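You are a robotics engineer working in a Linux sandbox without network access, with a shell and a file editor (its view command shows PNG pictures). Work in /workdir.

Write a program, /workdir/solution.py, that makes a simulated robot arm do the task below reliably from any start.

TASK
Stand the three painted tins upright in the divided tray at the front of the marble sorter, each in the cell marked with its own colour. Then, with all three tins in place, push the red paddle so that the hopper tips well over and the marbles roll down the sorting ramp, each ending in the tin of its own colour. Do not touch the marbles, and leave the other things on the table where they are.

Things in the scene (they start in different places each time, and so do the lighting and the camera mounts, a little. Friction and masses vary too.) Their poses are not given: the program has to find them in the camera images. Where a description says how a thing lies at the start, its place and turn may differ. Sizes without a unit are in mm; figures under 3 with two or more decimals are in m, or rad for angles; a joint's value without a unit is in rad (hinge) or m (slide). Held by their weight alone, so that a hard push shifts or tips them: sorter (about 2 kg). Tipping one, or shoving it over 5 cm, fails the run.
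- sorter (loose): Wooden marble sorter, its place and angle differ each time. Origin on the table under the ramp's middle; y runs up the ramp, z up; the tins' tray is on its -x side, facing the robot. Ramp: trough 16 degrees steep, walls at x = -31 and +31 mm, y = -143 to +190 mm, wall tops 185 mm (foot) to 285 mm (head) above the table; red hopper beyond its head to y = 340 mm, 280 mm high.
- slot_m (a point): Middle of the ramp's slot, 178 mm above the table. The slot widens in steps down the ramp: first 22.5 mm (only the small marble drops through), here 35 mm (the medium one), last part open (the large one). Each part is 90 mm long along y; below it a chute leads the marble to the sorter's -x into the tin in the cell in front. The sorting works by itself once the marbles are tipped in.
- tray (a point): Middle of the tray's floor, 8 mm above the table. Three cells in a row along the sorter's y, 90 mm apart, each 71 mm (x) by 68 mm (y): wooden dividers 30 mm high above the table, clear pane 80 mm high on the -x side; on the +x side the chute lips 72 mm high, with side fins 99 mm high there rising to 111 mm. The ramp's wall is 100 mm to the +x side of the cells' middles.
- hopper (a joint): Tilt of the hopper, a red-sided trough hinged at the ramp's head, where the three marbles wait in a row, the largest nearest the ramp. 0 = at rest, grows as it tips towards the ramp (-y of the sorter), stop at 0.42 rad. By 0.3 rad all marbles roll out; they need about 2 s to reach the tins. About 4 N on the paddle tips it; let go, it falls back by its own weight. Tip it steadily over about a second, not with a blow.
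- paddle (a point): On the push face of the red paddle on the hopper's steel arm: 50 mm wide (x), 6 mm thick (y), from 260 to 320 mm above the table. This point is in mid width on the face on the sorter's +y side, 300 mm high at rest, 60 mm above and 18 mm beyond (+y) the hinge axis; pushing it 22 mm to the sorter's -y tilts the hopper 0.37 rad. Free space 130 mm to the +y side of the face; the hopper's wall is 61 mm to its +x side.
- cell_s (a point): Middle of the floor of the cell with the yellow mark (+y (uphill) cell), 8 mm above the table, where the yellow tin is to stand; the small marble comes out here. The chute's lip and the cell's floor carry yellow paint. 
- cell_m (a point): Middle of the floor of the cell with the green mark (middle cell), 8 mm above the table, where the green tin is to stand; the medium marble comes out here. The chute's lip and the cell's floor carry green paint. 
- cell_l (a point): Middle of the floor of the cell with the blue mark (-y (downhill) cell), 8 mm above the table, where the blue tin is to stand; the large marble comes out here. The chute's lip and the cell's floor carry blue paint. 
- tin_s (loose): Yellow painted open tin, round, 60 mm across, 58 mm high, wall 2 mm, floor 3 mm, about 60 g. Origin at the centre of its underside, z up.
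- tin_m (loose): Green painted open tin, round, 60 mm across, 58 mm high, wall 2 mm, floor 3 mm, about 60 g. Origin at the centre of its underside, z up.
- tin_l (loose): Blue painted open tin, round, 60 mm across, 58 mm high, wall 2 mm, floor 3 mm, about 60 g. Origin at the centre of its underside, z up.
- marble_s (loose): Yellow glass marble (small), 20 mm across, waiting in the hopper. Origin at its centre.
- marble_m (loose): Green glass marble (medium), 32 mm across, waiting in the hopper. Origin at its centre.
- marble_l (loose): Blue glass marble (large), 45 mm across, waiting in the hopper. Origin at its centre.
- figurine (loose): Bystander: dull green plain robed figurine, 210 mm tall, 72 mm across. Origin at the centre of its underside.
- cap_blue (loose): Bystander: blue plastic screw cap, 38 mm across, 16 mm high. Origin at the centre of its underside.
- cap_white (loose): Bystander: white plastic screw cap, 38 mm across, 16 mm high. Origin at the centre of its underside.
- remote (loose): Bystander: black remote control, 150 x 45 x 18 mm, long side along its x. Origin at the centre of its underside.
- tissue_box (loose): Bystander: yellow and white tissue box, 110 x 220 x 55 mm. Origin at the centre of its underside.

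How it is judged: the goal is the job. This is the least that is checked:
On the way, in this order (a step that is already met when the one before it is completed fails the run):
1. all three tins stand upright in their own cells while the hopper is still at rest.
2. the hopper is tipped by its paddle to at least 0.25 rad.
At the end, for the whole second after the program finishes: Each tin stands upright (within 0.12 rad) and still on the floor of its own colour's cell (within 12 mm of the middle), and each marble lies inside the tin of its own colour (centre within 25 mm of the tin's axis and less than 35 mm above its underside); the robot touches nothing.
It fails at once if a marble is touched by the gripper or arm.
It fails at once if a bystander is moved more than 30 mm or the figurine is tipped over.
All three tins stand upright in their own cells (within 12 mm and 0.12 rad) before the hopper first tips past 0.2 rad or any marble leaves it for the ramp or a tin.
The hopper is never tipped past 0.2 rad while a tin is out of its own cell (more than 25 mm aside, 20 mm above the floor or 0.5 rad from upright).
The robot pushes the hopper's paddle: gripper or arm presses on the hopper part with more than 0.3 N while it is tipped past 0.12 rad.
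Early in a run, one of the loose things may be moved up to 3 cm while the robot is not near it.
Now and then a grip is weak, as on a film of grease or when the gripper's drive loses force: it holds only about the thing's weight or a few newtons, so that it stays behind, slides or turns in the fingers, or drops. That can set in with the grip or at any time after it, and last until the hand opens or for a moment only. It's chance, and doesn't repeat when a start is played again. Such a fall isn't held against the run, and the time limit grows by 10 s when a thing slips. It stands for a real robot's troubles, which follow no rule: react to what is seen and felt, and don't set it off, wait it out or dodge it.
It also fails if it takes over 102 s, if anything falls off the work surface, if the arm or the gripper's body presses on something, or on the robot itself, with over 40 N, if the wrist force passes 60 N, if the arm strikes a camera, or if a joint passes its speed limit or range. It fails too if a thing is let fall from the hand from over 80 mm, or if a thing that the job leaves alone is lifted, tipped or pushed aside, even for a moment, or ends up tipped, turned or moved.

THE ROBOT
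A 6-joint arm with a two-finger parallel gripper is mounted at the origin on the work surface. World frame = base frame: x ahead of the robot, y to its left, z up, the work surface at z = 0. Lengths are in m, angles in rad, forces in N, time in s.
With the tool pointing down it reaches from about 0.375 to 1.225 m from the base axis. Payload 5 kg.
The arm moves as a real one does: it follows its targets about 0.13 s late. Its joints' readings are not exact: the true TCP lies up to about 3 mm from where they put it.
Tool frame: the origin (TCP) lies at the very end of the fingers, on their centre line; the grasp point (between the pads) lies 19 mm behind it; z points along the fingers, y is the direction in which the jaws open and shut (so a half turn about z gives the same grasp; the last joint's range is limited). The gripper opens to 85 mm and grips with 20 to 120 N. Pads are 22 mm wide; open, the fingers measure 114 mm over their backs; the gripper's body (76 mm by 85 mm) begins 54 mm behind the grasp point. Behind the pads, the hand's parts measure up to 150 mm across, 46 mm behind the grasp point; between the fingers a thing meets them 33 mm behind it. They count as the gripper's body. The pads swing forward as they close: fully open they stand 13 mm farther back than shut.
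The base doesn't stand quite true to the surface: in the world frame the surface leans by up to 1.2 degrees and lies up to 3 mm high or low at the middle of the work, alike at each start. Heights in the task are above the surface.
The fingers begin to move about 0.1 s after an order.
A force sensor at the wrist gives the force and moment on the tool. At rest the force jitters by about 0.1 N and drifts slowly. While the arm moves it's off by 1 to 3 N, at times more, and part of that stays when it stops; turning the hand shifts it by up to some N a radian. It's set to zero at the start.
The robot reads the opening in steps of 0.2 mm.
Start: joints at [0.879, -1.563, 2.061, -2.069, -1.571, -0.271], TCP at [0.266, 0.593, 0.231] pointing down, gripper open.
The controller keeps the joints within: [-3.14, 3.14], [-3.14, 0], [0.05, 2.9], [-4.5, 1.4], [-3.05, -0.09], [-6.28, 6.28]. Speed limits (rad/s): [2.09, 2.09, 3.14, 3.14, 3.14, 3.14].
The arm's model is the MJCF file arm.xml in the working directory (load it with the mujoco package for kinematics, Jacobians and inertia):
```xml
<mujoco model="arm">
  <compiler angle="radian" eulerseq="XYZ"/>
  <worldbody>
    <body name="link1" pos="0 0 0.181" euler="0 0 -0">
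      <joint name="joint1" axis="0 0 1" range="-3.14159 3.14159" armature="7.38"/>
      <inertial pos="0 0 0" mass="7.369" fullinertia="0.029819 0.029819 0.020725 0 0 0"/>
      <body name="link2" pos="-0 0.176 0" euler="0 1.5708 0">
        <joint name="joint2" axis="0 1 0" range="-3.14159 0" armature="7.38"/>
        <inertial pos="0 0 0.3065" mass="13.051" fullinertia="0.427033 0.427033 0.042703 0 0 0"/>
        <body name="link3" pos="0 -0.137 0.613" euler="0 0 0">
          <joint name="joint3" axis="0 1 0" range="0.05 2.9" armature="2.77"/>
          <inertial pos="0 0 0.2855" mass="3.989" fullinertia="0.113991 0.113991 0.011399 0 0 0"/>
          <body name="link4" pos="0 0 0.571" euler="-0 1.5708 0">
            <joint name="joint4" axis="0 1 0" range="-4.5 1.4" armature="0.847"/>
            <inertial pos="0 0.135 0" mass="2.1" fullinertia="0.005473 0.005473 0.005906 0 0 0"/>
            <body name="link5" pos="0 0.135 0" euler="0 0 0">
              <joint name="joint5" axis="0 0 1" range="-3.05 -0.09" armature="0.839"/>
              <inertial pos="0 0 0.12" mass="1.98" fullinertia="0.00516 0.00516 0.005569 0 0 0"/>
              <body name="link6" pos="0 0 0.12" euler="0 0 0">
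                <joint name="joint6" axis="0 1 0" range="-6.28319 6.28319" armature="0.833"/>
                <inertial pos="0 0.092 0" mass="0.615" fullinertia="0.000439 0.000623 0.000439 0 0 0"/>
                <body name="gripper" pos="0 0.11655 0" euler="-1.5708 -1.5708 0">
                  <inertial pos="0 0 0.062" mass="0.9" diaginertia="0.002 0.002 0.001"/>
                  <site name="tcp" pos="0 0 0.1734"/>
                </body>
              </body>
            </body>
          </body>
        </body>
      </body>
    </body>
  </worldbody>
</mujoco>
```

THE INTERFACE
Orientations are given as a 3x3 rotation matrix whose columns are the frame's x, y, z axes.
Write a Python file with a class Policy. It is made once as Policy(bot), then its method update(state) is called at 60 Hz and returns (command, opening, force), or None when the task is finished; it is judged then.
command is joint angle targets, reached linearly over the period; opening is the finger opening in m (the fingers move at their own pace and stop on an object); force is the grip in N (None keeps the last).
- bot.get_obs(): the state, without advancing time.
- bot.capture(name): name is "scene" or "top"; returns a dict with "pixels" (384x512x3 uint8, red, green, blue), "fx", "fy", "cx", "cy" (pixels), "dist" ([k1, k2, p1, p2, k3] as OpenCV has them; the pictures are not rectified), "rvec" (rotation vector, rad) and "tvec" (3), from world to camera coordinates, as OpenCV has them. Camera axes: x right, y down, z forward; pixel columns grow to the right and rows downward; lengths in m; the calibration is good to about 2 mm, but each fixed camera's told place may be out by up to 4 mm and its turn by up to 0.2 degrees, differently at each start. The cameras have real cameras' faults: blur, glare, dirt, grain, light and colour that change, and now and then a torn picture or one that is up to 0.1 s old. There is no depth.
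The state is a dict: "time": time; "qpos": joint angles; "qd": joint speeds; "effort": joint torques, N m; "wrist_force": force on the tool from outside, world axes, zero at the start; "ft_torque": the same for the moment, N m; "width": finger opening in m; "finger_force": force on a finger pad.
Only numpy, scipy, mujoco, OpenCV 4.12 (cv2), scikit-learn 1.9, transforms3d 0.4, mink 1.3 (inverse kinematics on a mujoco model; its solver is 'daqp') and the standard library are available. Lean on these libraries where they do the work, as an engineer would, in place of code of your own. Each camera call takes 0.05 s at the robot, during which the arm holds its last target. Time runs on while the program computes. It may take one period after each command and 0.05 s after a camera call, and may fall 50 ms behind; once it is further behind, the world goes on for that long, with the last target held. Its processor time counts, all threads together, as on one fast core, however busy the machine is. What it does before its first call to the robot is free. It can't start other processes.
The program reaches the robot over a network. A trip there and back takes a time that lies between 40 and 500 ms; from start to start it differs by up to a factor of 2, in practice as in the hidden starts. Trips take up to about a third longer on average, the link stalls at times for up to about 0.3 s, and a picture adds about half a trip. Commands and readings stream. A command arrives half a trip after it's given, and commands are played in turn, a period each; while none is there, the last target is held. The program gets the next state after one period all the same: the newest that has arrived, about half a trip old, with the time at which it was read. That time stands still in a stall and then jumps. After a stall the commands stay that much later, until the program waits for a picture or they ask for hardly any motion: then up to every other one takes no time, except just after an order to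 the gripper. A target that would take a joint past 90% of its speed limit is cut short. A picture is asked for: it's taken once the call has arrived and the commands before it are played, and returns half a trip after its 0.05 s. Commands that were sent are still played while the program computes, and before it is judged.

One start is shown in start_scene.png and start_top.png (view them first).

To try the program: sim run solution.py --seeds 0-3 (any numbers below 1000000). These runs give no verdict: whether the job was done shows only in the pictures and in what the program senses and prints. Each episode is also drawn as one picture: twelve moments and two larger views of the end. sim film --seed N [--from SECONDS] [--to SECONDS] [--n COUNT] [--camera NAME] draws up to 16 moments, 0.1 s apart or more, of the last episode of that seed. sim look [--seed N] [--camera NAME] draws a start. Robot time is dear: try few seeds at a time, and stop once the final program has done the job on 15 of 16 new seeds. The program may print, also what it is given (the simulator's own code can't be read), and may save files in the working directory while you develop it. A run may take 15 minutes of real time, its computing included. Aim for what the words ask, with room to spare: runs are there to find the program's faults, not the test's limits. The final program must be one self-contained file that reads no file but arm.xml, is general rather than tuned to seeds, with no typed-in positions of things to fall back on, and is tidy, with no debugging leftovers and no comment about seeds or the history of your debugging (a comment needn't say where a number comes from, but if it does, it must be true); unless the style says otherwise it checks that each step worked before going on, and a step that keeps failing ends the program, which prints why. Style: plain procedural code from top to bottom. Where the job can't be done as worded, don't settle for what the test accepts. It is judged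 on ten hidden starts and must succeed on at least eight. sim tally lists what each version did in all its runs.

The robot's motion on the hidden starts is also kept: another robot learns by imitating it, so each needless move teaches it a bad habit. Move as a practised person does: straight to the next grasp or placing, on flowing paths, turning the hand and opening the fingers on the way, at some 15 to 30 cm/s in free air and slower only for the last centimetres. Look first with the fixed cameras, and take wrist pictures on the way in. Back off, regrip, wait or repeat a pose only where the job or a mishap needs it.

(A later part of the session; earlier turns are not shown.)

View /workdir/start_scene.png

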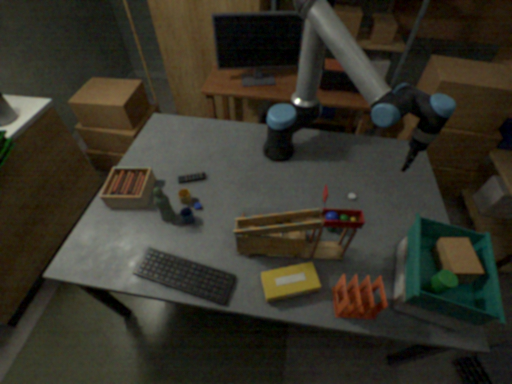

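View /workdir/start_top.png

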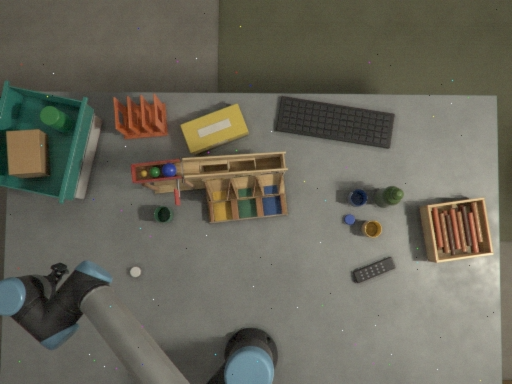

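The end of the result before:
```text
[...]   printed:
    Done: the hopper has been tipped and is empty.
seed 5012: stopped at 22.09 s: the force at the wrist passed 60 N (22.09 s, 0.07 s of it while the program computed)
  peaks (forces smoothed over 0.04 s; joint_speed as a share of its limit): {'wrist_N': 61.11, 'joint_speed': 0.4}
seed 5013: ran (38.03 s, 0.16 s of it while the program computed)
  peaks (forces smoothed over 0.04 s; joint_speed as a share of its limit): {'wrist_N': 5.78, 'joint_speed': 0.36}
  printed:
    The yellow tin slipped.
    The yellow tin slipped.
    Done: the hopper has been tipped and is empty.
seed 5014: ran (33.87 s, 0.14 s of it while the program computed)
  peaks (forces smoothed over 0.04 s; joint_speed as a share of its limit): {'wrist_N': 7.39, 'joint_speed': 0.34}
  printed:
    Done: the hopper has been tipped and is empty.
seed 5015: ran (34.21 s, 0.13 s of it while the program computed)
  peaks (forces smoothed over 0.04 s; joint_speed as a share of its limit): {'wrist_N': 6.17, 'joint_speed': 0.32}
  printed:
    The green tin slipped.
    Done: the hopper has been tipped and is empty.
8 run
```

View /tmp/a.png

```bash
cd /workdir && cat solution.py; grep drawn f1.log f2.log; sim film --seed 5012 --from 19.5 --to 22.1 --n 12
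```

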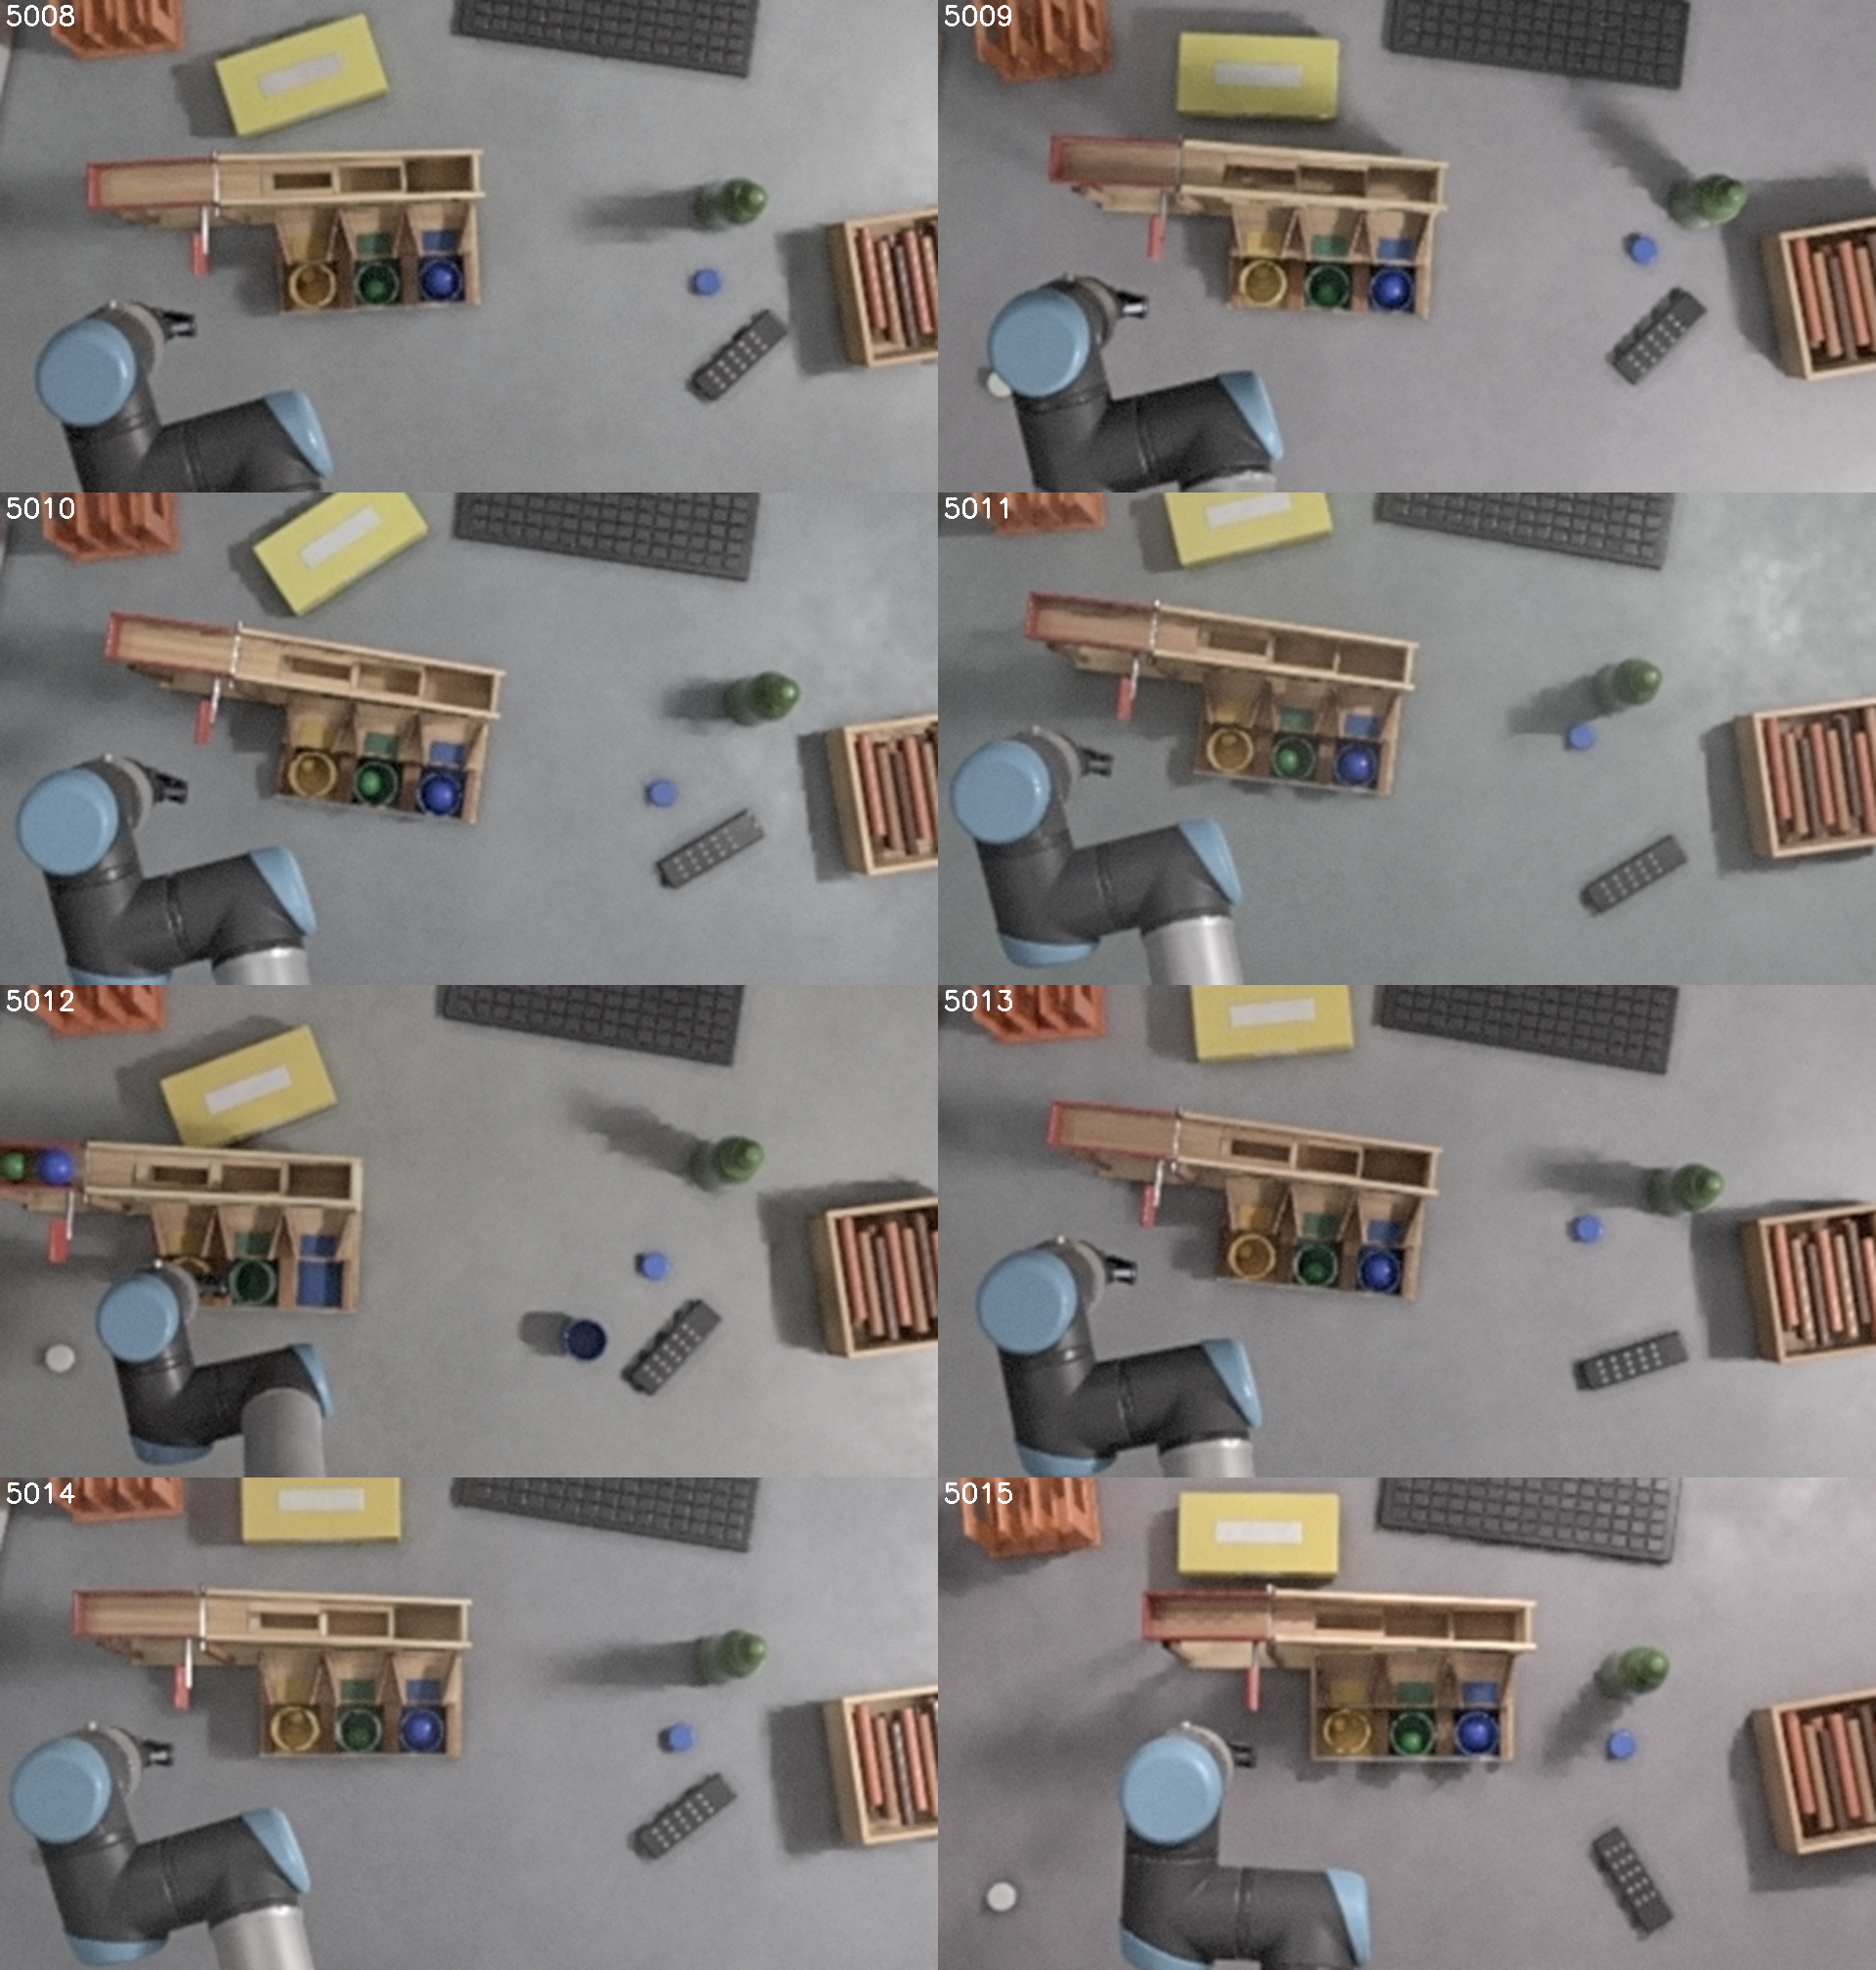

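```text
"""Stand three tins in the marble sorter's tray, then tip its hopper by the paddle.

All places are in the table frame (z = 0 on the surface) as the top camera sees it; the arm is
registered to that frame by the blue cap on its wrist. A hand pose is (x, y, z, yaw, lean, roll):
at yaw 0 the jaws shut along y, and lean tips the wrist back towards -x.
"""
from itertools import product
from types import SimpleNamespace

import cv2
import mink
import mujoco
import numpy as np
from scipy.interpolate import BSpline
from scipy.ndimage import maximum_filter
from scipy.optimize import least_squares
from scipy.spatial import cKDTree
from scipy.spatial.transform import Rotation

cv2.setNumThreads(1)

# ---------------------------------------------------------------- dimensions

DT = 1 / 60
UP = np.array([0.0, 0.0, 1.0])

# The table in the robot's base frame, measured by touching it.
TABLE_TURN = Rotation.from_rotvec([-0.01456, 0.01432, 0]).as_matrix()
TABLE_ORIGIN = np.array([0, 0, 0.0052])

TIN_RADIUS, TIN_HEIGHT = 0.030, 0.058
HUES = {"yellow": (66, 50), "green": (172, 55), "blue": (-105, 50),     # hue and spread, degrees
        "figurine": (120, 33), "wood": (55, 50), "red": (10, 50)}

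# Places in the sorter's own frame.
CELLS = {"yellow": (-0.133, 0.09), "green": (-0.133, 0.0), "blue": (-0.133, -0.09)}
FLOOR, DIVIDER = 0.008, 0.030
PADDLE = np.array([-0.089, 0.207, 0.305])   # where the finger meets the push face
BESIDE_PADDLE = (-0.07, 0.045, 0.0)         # offset from it that leaves the tray in sight
PADDLE_STROKE = 0.028                       # from first touch; the hopper meets its stop at 0.032
PUSH_SPEED = 0.025
WRIST_LEVER = 0.27                          # wrist moment per newton on the fingertips

# Parts of the sorter: x range, y range, bottom, top at the -y end, top at the +y end.
RAMP = ((-0.034, 0.034), (-0.150, 0.190), 0.0, 0.185, 0.287)
HOPPER = ((-0.032, 0.032), (0.190, 0.340), 0.225, 0.285, 0.285)
PADDLE_PLATE = ((-0.115, -0.062), (0.198, 0.208), 0.258, 0.320, 0.320)
PADDLE_ARM = ((-0.090, -0.030), (0.190, 0.202), 0.235, 0.275, 0.275)
STAND = ((-0.055, 0.055), (0.140, 0.340), 0.0, 0.010, 0.010)
LEGS = ((-0.040, 0.040), (0.140, 0.320), 0.0, 0.230, 0.230)
CHUTES = ((-0.097, -0.034), (-0.143, 0.140), 0.0, 0.105, 0.105)
PANE = ((-0.173, -0.169), (-0.143, 0.140), 0.0, 0.080, 0.080)
TRAY = ((-0.169, -0.097), (-0.143, 0.140), 0.0, DIVIDER, DIVIDER)
TALL_PARTS = (RAMP, HOPPER, PADDLE_PLATE, PADDLE_ARM, LEGS)
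LOW_PARTS = (STAND, CHUTES, PANE, TRAY)

# Colour edges of the sorter: middle and half length (mm), the direction in which the colour mix
# falls off, and that mix of red, green and blue.
R_G, R_B, G_B, RED = (1, -1, 0), (1, 0, -1), (0, 1, -1), (1, -2, 1)
SORTER_EDGES = (
    ((-132, 121.2, 19), (25, 0, 0), (0, 1, 0), G_B),        # yellow cell
    ((-132, -32.4, 19), (25, 0, 0), (0, 1, 0), R_G),        # green cell
    ((-132, 32.7, 19), (25, 0, 0), (0, -1, 0), R_G),
    ((-162.6, 0, 20), (0, 25, 0), (1, 0, 0), R_G),
    ((-80, -23.9, 75), (9, 0, 0), (0, 1, 0), R_G),          # green lip
    ((-80, 23.6, 75), (9, 0, 0), (0, -1, 0), R_G),
    ((-65.6, 0, 77), (0, 18, 0), (-1, 0, 0), R_G),
    ((-132, -121.6, 19), (25, 0, 0), (0, 1, 0), R_B),       # blue cell
    ((-132, -57.3, 19), (25, 0, 0), (0, -1, 0), R_B),
    ((-163, -90, 20), (0, 25, 0), (1, 0, 0), R_B),
    ((-80, -113.8, 75), (9, 0, 0), (0, 1, 0), R_B),         # blue lip
    ((-80, -66.9, 75), (9, 0, 0), (0, -1, 0), R_B),
    ((-65.4, -90, 77), (0, 18, 0), (-1, 0, 0), R_B),
    ((-23.5, -100, 198), (0, 30, 9), (1, 0, 0), (1, 1, 1)),  # ramp wall
    ((-24.1, 100, 258), (0, 30, 9), (1, 0, 0), (1, 1, 1)),
    ((30.4, 260, 280), (0, 50, 0), (1, 0, 0), RED),         # hopper
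    ((-27.2, 270, 240), (0, 40, 0), (-1, 0, 0), RED),
    ((0, 337.7, 280), (20, 0, 0), (0, 1, 0), RED),
    ((-88, 205.9, 320), (18, 0, 0), (0, 1, 0), RED),        # paddle
)

# Rings of the wrist's blue cap: distance behind the TCP, radius, slant.
CAP_RINGS = ((0.332, 0.0432, 0.0), (0.3208, 0.047, -0.0192))

GRIP_HEIGHT = 0.027                 # TCP above the underside of a gripped tin
GRIP_DEPTH = 0.022                  # middle of the pads' hold, behind the TCP
SQUEEZE = 0.052                     # wide enough that the fingers cannot enter a tin they lose
GRIP_FORCE = 20                     # light, so that a caught tin slides in the fingers
LEANS = (0.14, 0.24, 0.33, 0.42)
OPEN, RELEASE = 0.085, 0.070        # RELEASE keeps the fingers off the neighbouring tins
SPEED, ACCELERATION = 0.28, 0.7
TURN_RADIUS = 0.2                   # metres of path that count as one radian of turn
MARGIN = 0.022                      # room wanted around the robot
DETOURS = ((0, 0), (0, 0.05), (0.06, 0), (-0.06, 0), (0, 0.11), (0.12, 0.03), (-0.12, 0.03),
           (0, 0.18), (0.2, 0.03), (-0.2, 0.03))    # sideways and up from the straight line
TRIES = 4

# The patch of table that is searched, as a grid of (x, y).
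STEP = 0.004
GRID = np.stack(np.meshgrid(np.arange(0.16, 0.85, STEP), np.arange(-0.66, 0.60, STEP),
                            indexing="ij"), -1)

# From red, green and blue to brightness and two colour differences, which are 0 for grey.
OPPONENT = np.array([[1 / 3, 1 / 3, 1 / 3], [1, -1, 0], [0.5, 0.5, -1]], np.float32)


class Failure(Exception):
    """The job cannot go on; the message says why."""


# ---------------------------------------------------------------- geometry

def at(xy, z):
    """Points (x, y) given the height z."""
    xy = np.asarray(xy, float)
    return np.concatenate([xy, np.broadcast_to(z, xy.shape[:-1])[..., None]], -1)


def turned(vectors, angle):
    return np.asarray(vectors, float) @ Rotation.from_rotvec(angle * UP).as_matrix().T


def on_sorter(sorter, points):
    """Table coordinates of points given in the frame of the sorter at (x, y, yaw)."""
    return turned(points, sorter[2]) + at(sorter[:2], 0)


def circle(count):
    angles = np.linspace(0, 2 * np.pi, count, endpoint=False)
    return np.c_[np.cos(angles), np.sin(angles)]


def cylinder(xy, radius, height):
    levels = np.linspace(0, height, int(height / 0.01) + 2)
    return np.concatenate([at(xy + radius * circle(20), z) for z in levels])


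def block(part, spacing=0.01):
    """A lattice of points that fills one part of the sorter."""
    xs, ys, bottom, near, far = part
    sides = [np.linspace(a, b, int((b - a) / spacing) + 2) for a, b in (xs, ys, (bottom, far))]
    x, y, z = (c.ravel() for c in np.meshgrid(*sides))
    return np.c_[x, y, np.minimum(z, np.interp(y, ys, (near, far)))]


def hand_axes(poses):
    angles = np.asarray(poses)[..., 3:] * [1, -1, 1] + [0, 0, np.pi]
    return Rotation.from_euler("ZYX", angles).as_matrix()


def moved(pose, by):
    return np.r_[pose[:3] + by, pose[3:]]


def wrist_joints(poses):
    """Joints 6, 5 and 4, the elbow and the elbow's angle for hand poses (sizes as in arm.xml)."""
    tool = hand_axes(poses)[:, :, 2]
    sixth = poses[:, :3] - 0.28995 * tool
    reach = np.maximum(np.linalg.norm(sixth[:, :2], axis=1), 0.175)
    pan = np.arctan2(sixth[:, 1], sixth[:, 0]) - np.arcsin(0.174 / reach)
    left = at(np.c_[-np.sin(pan), np.cos(pan)], 0)
    ahead = np.cross(tool, left)
    fifth = sixth - 0.12 * ahead / np.linalg.norm(ahead, axis=1, keepdims=True)
    fourth = fifth - 0.135 * left
    span = fourth - 0.039 * left - 0.181 * UP
    length = np.linalg.norm(span, axis=1, keepdims=True)
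    along = (length ** 2 + 0.571 ** 2 - 0.613 ** 2) / (2 * length)
    rise = np.sqrt(np.maximum(0.571 ** 2 - along ** 2, 0))
    elbow = fourth + (rise * np.cross(span, left) - along * span) / length
    bend = np.arccos(np.clip((length[:, 0] ** 2 - 0.613 ** 2 - 0.571 ** 2) / 0.7, -1, 1))
    return sixth, fifth, fourth, elbow, bend


def robot_spheres(poses, opening, with_tin=False):
    """Centres (pose, sphere, xyz) and radii of spheres that cover the hand and forearm."""
    hand = [(0, 0, -z, 0.047) for z in np.arange(0.115, 0.32, 0.033)]
    for side in (-1, 1):
        pad, knuckle = side * (opening / 2 + 0.004), side * (0.025 + 0.35 * opening)
        hand += [(0, pad, -0.016, 0.012), (0, pad, -0.034, 0.012), (0, pad * 1.1, -0.055, 0.017),
                 (0, knuckle, -0.08, 0.02), (0, knuckle * 0.9, -0.105, 0.02),
                 (0.015, side * 0.018, -0.093, 0.025), (-0.015, side * 0.018, -0.093, 0.025)]
    hand = np.array(hand)
    axes = hand_axes(poses)
    centres = [poses[:, None, :3] + hand[:, :3] @ axes.transpose(0, 2, 1)]
    radii = [hand[:, 3]]
    sixth, fifth, fourth, elbow, _ = wrist_joints(poses)
    for a, b, shares, radius in ((sixth, fifth, np.linspace(0.3, 1.15, 4), 0.05),
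                                 (fifth, fourth, np.linspace(0.3, 1.15, 4), 0.055),
                                 (fourth, elbow, np.linspace(0.08, 1, 12), 0.055)):
        centres.append(a[:, None] + shares[:, None] * (b - a)[:, None])
        radii.append(np.full(len(shares), radius))
    if with_tin:
        ring = at(0.023 * circle(12), 0.007 - GRIP_HEIGHT)
        middle = poses[:, :3] - GRIP_DEPTH * axes[:, :, 2] * [1, 1, 0]
        centres.append(middle[:, None] + ring)
        radii.append(np.full(len(ring), 0.008))
    return np.concatenate(centres, 1), np.concatenate(radii)


# ---------------------------------------------------------------- pictures

def project(view, points):
    local = (points - view.eye) @ view.turn.T
    flat = local[..., :2] / local[..., 2:]
    return flat * (1 + view.k1 * (flat ** 2).sum(-1, keepdims=True)) * view.focal + view.centre


def sample(view, image, points, mode=cv2.INTER_LINEAR):
    """The image's values at a two-dimensional array of points in space."""
    pixels = project(view, points).astype(np.float32)
    return cv2.remap(image, pixels, None, mode, borderMode=cv2.BORDER_REPLICATE)


def make_view(shot, pose):
    """A picture in the table frame, scaled so that the table is grey 1, with the arm masked."""
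    turn = cv2.Rodrigues(np.asarray(shot["rvec"], float))[0]
    view = SimpleNamespace(
        turn=turn @ TABLE_TURN, eye=TABLE_TURN.T @ (-turn.T @ shot["tvec"] - TABLE_ORIGIN),
        focal=np.array([shot["fx"], shot["fy"]]), centre=np.array([shot["cx"], shot["cy"]]),
        k1=shot["dist"][0])
    rgb = shot["pixels"].astype(np.float32)
    view.rgb = rgb / np.median(sample(view, rgb, at(GRID[::4, ::4], 0)), (0, 1))
    view.opponent = view.rgb @ OPPONENT.T
    view.clear = np.ones(rgb.shape[:2], np.float32)
    centres, radii = robot_spheres(pose[None], OPEN)
    sizes = (radii + 0.005) * view.focal[0] / ((centres[0] - view.eye) @ view.turn[2])
    for pixel, size in zip(project(view, centres[0]), sizes):
        cv2.circle(view.clear, np.int32(pixel.round()).tolist(), int(size + 1), 0, -1)
    return view


def mask_out(view, mask, points):
    cv2.fillConvexPoly(mask, cv2.convexHull(np.int32(project(view, points).round())), 0)


def paint(opponent, name):
    """How strongly colours lean to the named hue; negative where they lean elsewhere."""
    hue, spread = np.radians(HUES[name])
    c, s, slope = float(np.cos(hue)), float(np.sin(hue)), float(1 / np.tan(spread))
    a, b = opponent[..., 1], opponent[..., 2]
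    return a * c + b * s - slope * np.abs(b * c - a * s)


def tint(view, name):
    """Image of the named paint's saturation."""
    smooth = cv2.blur(view.opponent, (3, 3))
    return paint(smooth, name) / (smooth[..., 0] + 0.15)


def find_edges(view, points, normals, mixes, reach):
    """For each row of points, the offset along its normal at which its colour mix falls fastest,
    and whether that edge is in sight."""
    offsets = np.arange(-reach - 0.002, reach + 0.0021, 0.00025)
    probes = points[:, :, None] + offsets[:, None] * normals[:, None, None]
    colours = sample(view, view.rgb, probes.reshape(-1, len(offsets), 3), cv2.INTER_CUBIC)
    profiles = (colours.reshape(probes.shape).mean(1) * mixes[:, None]).sum(2)
    fall = profiles[:, :-16] - profiles[:, 16:]
    best = fall.argmax(1)
    return offsets[8:-8][best], (fall.max(1) > 0.02) & (best > 0) & (best < fall.shape[1] - 1)


def fit_shift(slopes, offsets):
    """Robust solution of slopes @ shift = offsets, and which rows agree with it."""
    fit = least_squares(lambda x: slopes @ x - offsets * 1000, np.zeros(slopes.shape[1]),
                        jac=lambda x: slopes.copy(), loss="cauchy", x_scale="jac")
    return fit.x / 1000, np.abs(fit.fun) < 1.5


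def search_sorter(view):
    """Rough (x, y, yaw) of the sorter, from its painted cells, wooden dividers and red hopper."""
    marks = []
    for name, z, full, xs, ys in (("blue", 0.02, 0.25, (-0.15, -0.115), (-0.11, -0.07)),
                                  ("green", 0.02, 0.12, (-0.15, -0.115), (-0.02, 0.02)),
                                  ("wood", 0.03, 0.2, (-0.15, -0.115), (-0.045, 0.045, 0.09)),
                                  ("red", 0.28, 0.2, (-0.027, 0.027), (0.22, 0.27, 0.32))):
        image = np.clip(sample(view, tint(view, name), at(GRID, z)) / full, 0, 1)
        marks.append((np.pad(image, 100), [(x, y, 0) for x in xs for y in ys]))
    rows, columns = GRID.shape[:2]
    best, sorter = 0, np.zeros(3)
    for yaw in np.arange(-0.6, 0.61, 0.03):
        score = sum(image[i:i + rows, j:j + columns] for image, spots in marks
                    for i, j, _ in np.int32((turned(spots, yaw) / STEP).round()) + 100)
        if score.max() > best:
            best, sorter = score.max(), np.r_[GRID.reshape(-1, 2)[score.argmax()], yaw]
    return sorter


def fit_sorter(view, sorter):
    """The sorter's pose refined on its edges, or None if too few of them agree."""
    middles, halves, normals, mixes = (np.array(c, float) for c in zip(*SORTER_EDGES))
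    points = (middles[:, None] + np.linspace(-1, 1, 10)[:, None] * halves[:, None]) / 1000
    slopes = np.c_[normals[:, :2], np.cross(middles / 1000, normals)[:, 2]]
    for reach in (0.014, 0.008, 0.004):
        placed = on_sorter(sorter, points)
        offsets, seen = find_edges(view, placed, turned(normals, sorter[2]), mixes, reach)
        seen &= sample(view, view.clear, placed).min(1) > 0.5
        if seen.sum() < 8:
            return None
        shift, agree = fit_shift(slopes[seen], offsets[seen])
        sorter = np.r_[on_sorter(sorter, at(shift[:2], 0))[:2], sorter[2] + shift[2]]
    held = np.abs(normals[seen][agree, :2]).sum(0)
    return sorter if held.min() >= 3 and agree.sum() >= 8 else None


def fit_wrist_cap(view, pose):
    """How far (x, y) the wrist's cap is seen from where the joints put it, or None."""
    tool = hand_axes(pose)[:, 2]
    sixth, fifth = wrist_joints(pose[None])[:2]
    ahead = (sixth - fifth)[0] / 0.12
    around = circle(72)
    spokes = around @ [np.cross(ahead, tool), ahead]
    cap = np.concatenate([pose[:3] - np.outer(back + slant * around[:, 1], tool) + radius * spokes
                          for back, radius, slant in CAP_RINGS])
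    normals = at(circle(40), 0)
    rays = (cap - view.eye) / (view.eye[2] - cap[:, 2:])
    outline = cap[(rays @ normals.T).argmax(0), None]
< truncated lines 317-685 >
..."finger_force"] < GRIP_FORCE / 2


def register(robot, xy):
    """Line the arm up with the camera near xy. The sightings of the wrist's cap are fitted with a
    shift, plus the slight turn and scale that the camera's errors allow."""
    if not robot.sightings:
        return
    places, shifts = (np.array(column) for column in zip(*robot.sightings))
    rows = [row for x, y in places - xy for row in ((1, 0, x, -y), (0, 1, y, x))]
    prior = [(0, 0, 0.25, 0), (0, 0, 0, 0.25)]
    shift = np.linalg.lstsq(rows + prior, np.r_[shifts.ravel(), 0, 0])[0][:2]
    robot.pose = moved(robot.pose, at(shift, 0) - robot.shift)
    robot.shift = at(shift, 0)


def look(robot, world, settle):
    """Take a top picture and update the world from it; if the arm is given time to settle first,
    its registration as well."""
    yield from hold(robot, settle)
    world.view = make_view(robot.bot.capture("top"), robot.pose)
    offset = fit_wrist_cap(world.view, robot.pose) if settle else None
    if offset is not None:
        robot.sightings.append((robot.pose[:2], robot.shift[:2] + offset))
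        register(robot, robot.pose[:2])
    survey(world)
    robot.state = robot.bot.get_obs()


# ---------------------------------------------------------------- the tins

def first_look(robot, world):
    for _ in range(TRIES):
        yield from look(robot, world, 0)
        if len(world.tins) == len(CELLS):
            return
    raise Failure("the sorter is not in sight" if world.sorter is None else
                  f"of the tins, only {sorted(world.tins)} are in sight")


def sight_past(world, poses, xy):
    """For each hand pose: by how much the camera's line of sight to a tin at xy misses the arm."""
    centres, radii = robot_spheres(poses, OPEN)
    sight = at(xy, TIN_HEIGHT) - world.view.eye
    apart = np.cross(centres - world.view.eye, sight / np.linalg.norm(sight))
    return (np.linalg.norm(apart, axis=2) - radii).min(1)


def viewpoint(world, name, grasp):
    """The pose nearest to a grasp, just above the rim's height, that leaves the tin in sight."""
    offsets = product(np.arange(-0.12, 0.005, 0.01), np.arange(-0.06, 0.07, 0.02), [0.045])
    stops = np.array([moved(grasp, offset) for offset in turned(list(offsets), grasp[3])])
    costs = (np.linalg.norm(stops - grasp, axis=1)
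             + 0.5 * crowding(obstacles(world, name), stops, OPEN)
             + 3 * np.maximum(0.034 - sight_past(world, stops, world.tins[name]), 0))
    return stops[costs.argmin()]


def reach_for(robot, world, name):
    """Bring the open fingers round a tin, with a look on the way in if the tin's place or the
    arm's registration is still unsure. Returns False if the fingers land on something."""
    opening = RELEASE + 0.004 if in_tray(world, world.tins[name]) else OPEN
    register(robot, world.tins[name])
    grasp = choose_grasp(world, name, robot.pose)
    poses = None
    if name not in world.seen or not robot.sightings:
        stop = viewpoint(world, name, grasp)
        path = route(obstacles(world), way_out(world, robot.pose), [stop], OPEN)
        yield from follow(robot, timed(path), opening=opening)
        yield from look(robot, world, 0.2)
        grasp = choose_grasp(world, name, robot.pose)
        if np.abs(grasp[3:] - stop[3:]).max() < 0.3:
            back = -hand_axes(grasp)[:, 2]
            poses = curve([robot.pose, moved(grasp, 0.045 * back), moved(grasp, 0.025 * back),
                           grasp], 200)
    if poses is None:
        poses = route(obstacles(world, name), way_out(world, robot.pose), way_down(world, grasp),
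                      OPEN)
    if (yield from follow(robot, timed(poses, 0.035, 0.08), opening=opening,
                          stop=lambda: np.linalg.norm(force(robot)) > 12)):
        return True
    yield from give_way(robot)
    return False


def grip(robot, world, name):
    """Shut the fingers on a tin, and look while they shut. Returns how far the tin's axis lies
    ahead of the TCP, or None if the pads have no firm hold of it."""
    def firm():
        return has_tin(robot) and not grip_is_weak(robot)

    robot.opening = SQUEEZE
    xy = world.tins[name]
    yield from look(robot, world, 0.25)
    world.tins[name] = xy
    yield from hold(robot, 0.7, stop=firm)
    yaw = robot.pose[3]
    return (xy - robot.pose[:2]) @ [np.cos(yaw), np.sin(yaw)] if firm() else None


def carry(robot, poses, unsure):
    """Carry the gripped tin along a path that ends in setting it down. If it is unsure how low the
    tin hangs, or the grip wavers on the way, the tin feels for the floor slowly. Returns how far
    above the path's end it met something, 0 if it met nothing, or None if the hold failed."""
    def lost():
        just_lifted = np.linalg.norm(robot.pose[:3] - poses[0, :3]) < 0.04
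        return not has_tin(robot) or just_lifted and grip_is_weak(robot)

    def trouble(limit=9):
        nonlocal unsure
        unsure |= (robot.state["finger_force"] < 0.8 * GRIP_FORCE
                   or abs(robot.state["width"] - width) > 0.0007)
        return lost() or np.linalg.norm(force(robot)) > limit

    width = robot.state["width"]
    ticks = timed(poses, 0.08, 0.065)
    landing = np.flatnonzero(np.linalg.norm(ticks[:, :3] - ticks[-1, :3], axis=1) > 0.028)[-1]
    through = yield from follow(robot, ticks[:landing], trouble)
    if through and unsure:
        through = yield from follow(robot, steady(robot.pose, ticks[-1], 0.008), lambda: trouble(6))
    elif through:
        through = yield from follow(robot, ticks[landing:], trouble)
    if through and (yield from hold(robot, 0.1, trouble)):
        return 0.0
    if lost():
        robot.opening = RELEASE
        if robot.pose[2] < sensed_pose(robot)[2]:
            yield from give_way(robot)
        return None
    yield from give_way(robot)
    return max(robot.pose[2] - poses[-1, 2], 0.0)


def seat_tin(robot, world, name, ahead):
    """Carry the gripped tin to its cell. If it is caught on the way in, put it back to be gripped
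    afresh. Returns whether it went down between the dividers."""
    grasp, yaw = robot.pose, world.sorter[2]
    register(robot, cell_middle(world, name))
    xy = cell_middle(world, name) - ahead * np.array([np.cos(yaw), np.sin(yaw)])
    seat = np.r_[xy, FLOOR + GRIP_HEIGHT + 0.001, yaw, grasp[4], 0]
    tree = obstacles(world, name)
    poses = route(tree, way_up(world, robot.pose), way_into_cell(seat), 2 * TIN_RADIUS,
                  with_tin=True)
    short = yield from carry(robot, poses, unsure=in_tray(world, grasp[:2]))
    if short is not None and short < DIVIDER - FLOOR - 0.004:
        return True
    print(f"The {name} tin slipped." if short is None else
          f"The {name} tin met something {short * 1000:.0f} mm early.")
    if short is not None and short > 0.035:
        clear = moved(robot.pose, max(0.17 - robot.pose[2], 0.02) * UP)
        back = route(tree, [robot.pose, (robot.pose + clear) / 2, clear],
                     way_up(world, grasp)[::-1], 2 * TIN_RADIUS, with_tin=True)
        yield from carry(robot, back, unsure=True)
    world.tins[name] = sensed_pose(robot)[:2]
    return False


def find_again(robot, world, name):
    """After a mishap: open the hand, move it out of the camera's way, and find the tin."""
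    world.mishap = True
    robot.opening = RELEASE if in_tray(world, robot.pose[:2]) else OPEN
    yield from hold(robot, 0.3)
    spot = world.tins.pop(name)
    for gap in (0.06, 0.12, 0.2):
        leave = way_out(world, robot.pose)
        start = np.r_[leave[-1][:2], max(leave[-1][2], 0.15), robot.pose[3:]]
        stops = np.array([moved(start, at(reach * way, 0))
                          for reach in np.arange(0.02, 0.4, 0.03) for way in circle(12)])
        tree = obstacles(world)
        costs = (np.linalg.norm(stops - start, axis=1) + crowding(tree, stops, OPEN)
                 + 10 * np.maximum(gap - sight_past(world, stops, spot), 0))
        yield from follow(robot, timed(route(tree, leave, [stops[costs.argmin()]], OPEN)))
        yield from look(robot, world, 0.3)
        if stands_in_cell(world, name):
            world.tins[name] = cell_middle(world, name)
            world.placed.add(name)
        elif name not in world.tins and (stray := find_in_tray(world)) is not None:
            world.tins[name] = stray
            world.seen.add(name)
        if name in world.tins:
            return
    raise Failure(f"the {name} tin is not standing anywhere in sight")


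def place_tin(robot, world, name):
    """One try at taking a tin to its cell."""
    if not (yield from reach_for(robot, world, name)):
        print(f"The fingers met something on the way to the {name} tin.")
    elif (ahead := (yield from grip(robot, world, name))) is None:
        print(f"No firm grip on the {name} tin.")
    elif (yield from seat_tin(robot, world, name, ahead)):
        robot.opening = RELEASE
        world.placed.add(name)
        yield from look(robot, world, 0.15)
        yield from hold(robot, 0.7, stop=lambda: robot.state["width"] > RELEASE - 0.003)
        return
    yield from find_again(robot, world, name)


# ---------------------------------------------------------------- the hopper

def paddle_pose(world, offset):
    return np.r_[on_sorter(world.sorter, PADDLE + offset), world.sorter[2], LEANS[0], 0]


def check_tray(robot, world):
    """Go beside the paddle, from where the camera sees the whole tray. Returns the tins that are
    not seen standing in their cells."""
    beside = paddle_pose(world, BESIDE_PADDLE)
    poses = route(obstacles(world), way_out(world, robot.pose), [beside], 0.0)
    yield from follow(robot, timed(poses), opening=0.0)
    unseen = list(CELLS)
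    for settle in (0.2, 0, 0):
        yield from look(robot, world, settle)
        unseen = [name for name in unseen if not stands_in_cell(world, name)]
        if not unseen:
            break
    return unseen


def push_paddle(robot, world):
    """Swing in behind the paddle and push it through its stroke with the back of a finger.
    Returns whether the finger met it."""
    def load():
        """The push, from the wrist's moment, which is steadier in motion than its force."""
        return (robot.state["ft_torque"] - unloaded) @ hinge / WRIST_LEVER

    def touching():
        return load() > 1.4 and np.linalg.norm((sensed_pose(robot) - corners[-1])[:3]) < 0.022

    register(robot, paddle_pose(world, 0)[:2])
    push, hinge = turned([(0, -1, 0), (1, 0, 0)], world.sorter[2])
    unloaded = np.array(robot.state["ft_torque"])
    corners = [robot.pose] + [paddle_pose(world, (0, y, 0)) for y in (0.045, 0.02, 0)]
    yield from follow(robot, timed(curve(corners, 200), 0.02, PUSH_SPEED), stop=touching)
    if (yield from hold(robot, 0.6, stop=touching)):
        return False
    end = moved(robot.pose, ((sensed_pose(robot) - robot.pose)[:3] @ push + PADDLE_STROKE) * push)
    if not (yield from follow(robot, steady(robot.pose, end, PUSH_SPEED), stop=lambda: load() > 8)):
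        yield from give_way(robot)
    yield from hold(robot, 1.0)
    return True


def hopper_is_empty(world):
    """Whether the green and blue marbles are gone; the yellow one is too like the wood to tell."""
    bed = on_sorter(world.sorter, np.linspace((0, 0.2, 0.27), (0, 0.32, 0.27), 30))[None]
    return all(sample(world.view, tint(world.view, name), bed).max() < 0.05
               for name in ("green", "blue"))


def tip_hopper(robot, world):
    """Push the paddle, let it back gently, and see that the marbles have left."""
    for _ in range(TRIES):
        pushed = yield from push_paddle(robot, world)
        corners = [paddle_pose(world, offset)
                   for offset in (BESIDE_PADDLE, (0, 0.045, 0), (0, 0.02, 0))] + [robot.pose]
        yield from follow(robot, timed(curve(corners, 200), 0.028, 0.04)[::-1])
        yield from look(robot, world, 0.2)
        if pushed and hopper_is_empty(world):
            return
    raise Failure("marbles stay in the hopper" if pushed else "the finger does not meet the paddle")


# ---------------------------------------------------------------- the job

def job(robot):
    world = SimpleNamespace(view=None, sorter=None, figurine=None, clutter=None, tins={},
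                            seen=set(), placed=set(), mishap=False)
    yield from first_look(robot, world)
    tries = dict.fromkeys(CELLS, 0)
    for _ in range(TRIES):
        while waiting := [name for name in CELLS if name not in world.placed]:
            name = min(waiting, key=lambda n: (not in_tray(world, world.tins[n]),
                                               np.linalg.norm(world.tins[n] - robot.pose[:2])))
            tries[name] += 1
            if tries[name] > TRIES:
                raise Failure(f"the {name} tin did not get into its cell in {TRIES} tries")
            yield from place_tin(robot, world, name)
        unseen = yield from check_tray(robot, world)
        if not unseen:
            break
        if not world.mishap:
            print(f"The camera cannot make out {unseen}, but each tin went down in a firm grip.")
            break
        print(f"The {unseen[0]} tin is not seen in its cell.")
        world.placed.remove(unseen[0])
        yield from find_again(robot, world, unseen[0])
    else:
        raise Failure(f"the {unseen[0]} tin is still not seen in its cell")
    yield from tip_hopper(robot, world)
    print("Done: the hopper has been tipped and is empty.")


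class Policy:
    def __init__(self, bot):
        self.robot = make_robot(bot)
        self.steps = job(self.robot)

    def update(self, state):
        self.robot.state = state
        try:
            next(self.steps)
        except StopIteration:
            return None
        except Failure as failure:
            print(f"Stopped: {failure}.")
            return None
        return self.robot.arm.q, self.robot.opening, GRIP_FORCE
f1.log:seed 5000 drawn, picture: /workdir/pics/film_64_5000.png
f1.log:seed 5001 drawn, picture: /workdir/pics/film_64_5001.png
f1.log:seed 5002 drawn, picture: /workdir/pics/film_64_5002.png
f1.log:seed 5003 drawn, picture: /workdir/pics/film_64_5003.png
f1.log:seed 5004 drawn, picture: /workdir/pics/film_64_5004.png
f1.log:seed 5005 drawn, picture: /workdir/pics/film_64_5005.png
f1.log:seed 5006 drawn, picture: /workdir/pics/film_64_5006.png
f1.log:seed 5007 drawn, picture: /workdir/pics/film_64_5007.png
f2.log:seed 5008 drawn, picture: /workdir/pics/film_72_5008.png
f2.log:seed 5009 drawn, picture: /workdir/pics/film_72_5009.png
f2.log:seed 5010 drawn, picture: /workdir/pics/film_72_5010.png
f2.log:seed 5011 drawn, picture: /workdir/pics/film_72_5011.png
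f2.log:seed 5012 drawn, picture: /workdir/pics/film_72_5012.png
f2.log:seed 5013 drawn, picture: /workdir/pics/film_72_5013.png
f2.log:seed 5014 drawn, picture: /workdir/pics/film_72_5014.png
f2.log:seed 5015 drawn, picture: /workdir/pics/film_72_5015.png
picture: /workdir/pics/part_3_5012.png
```

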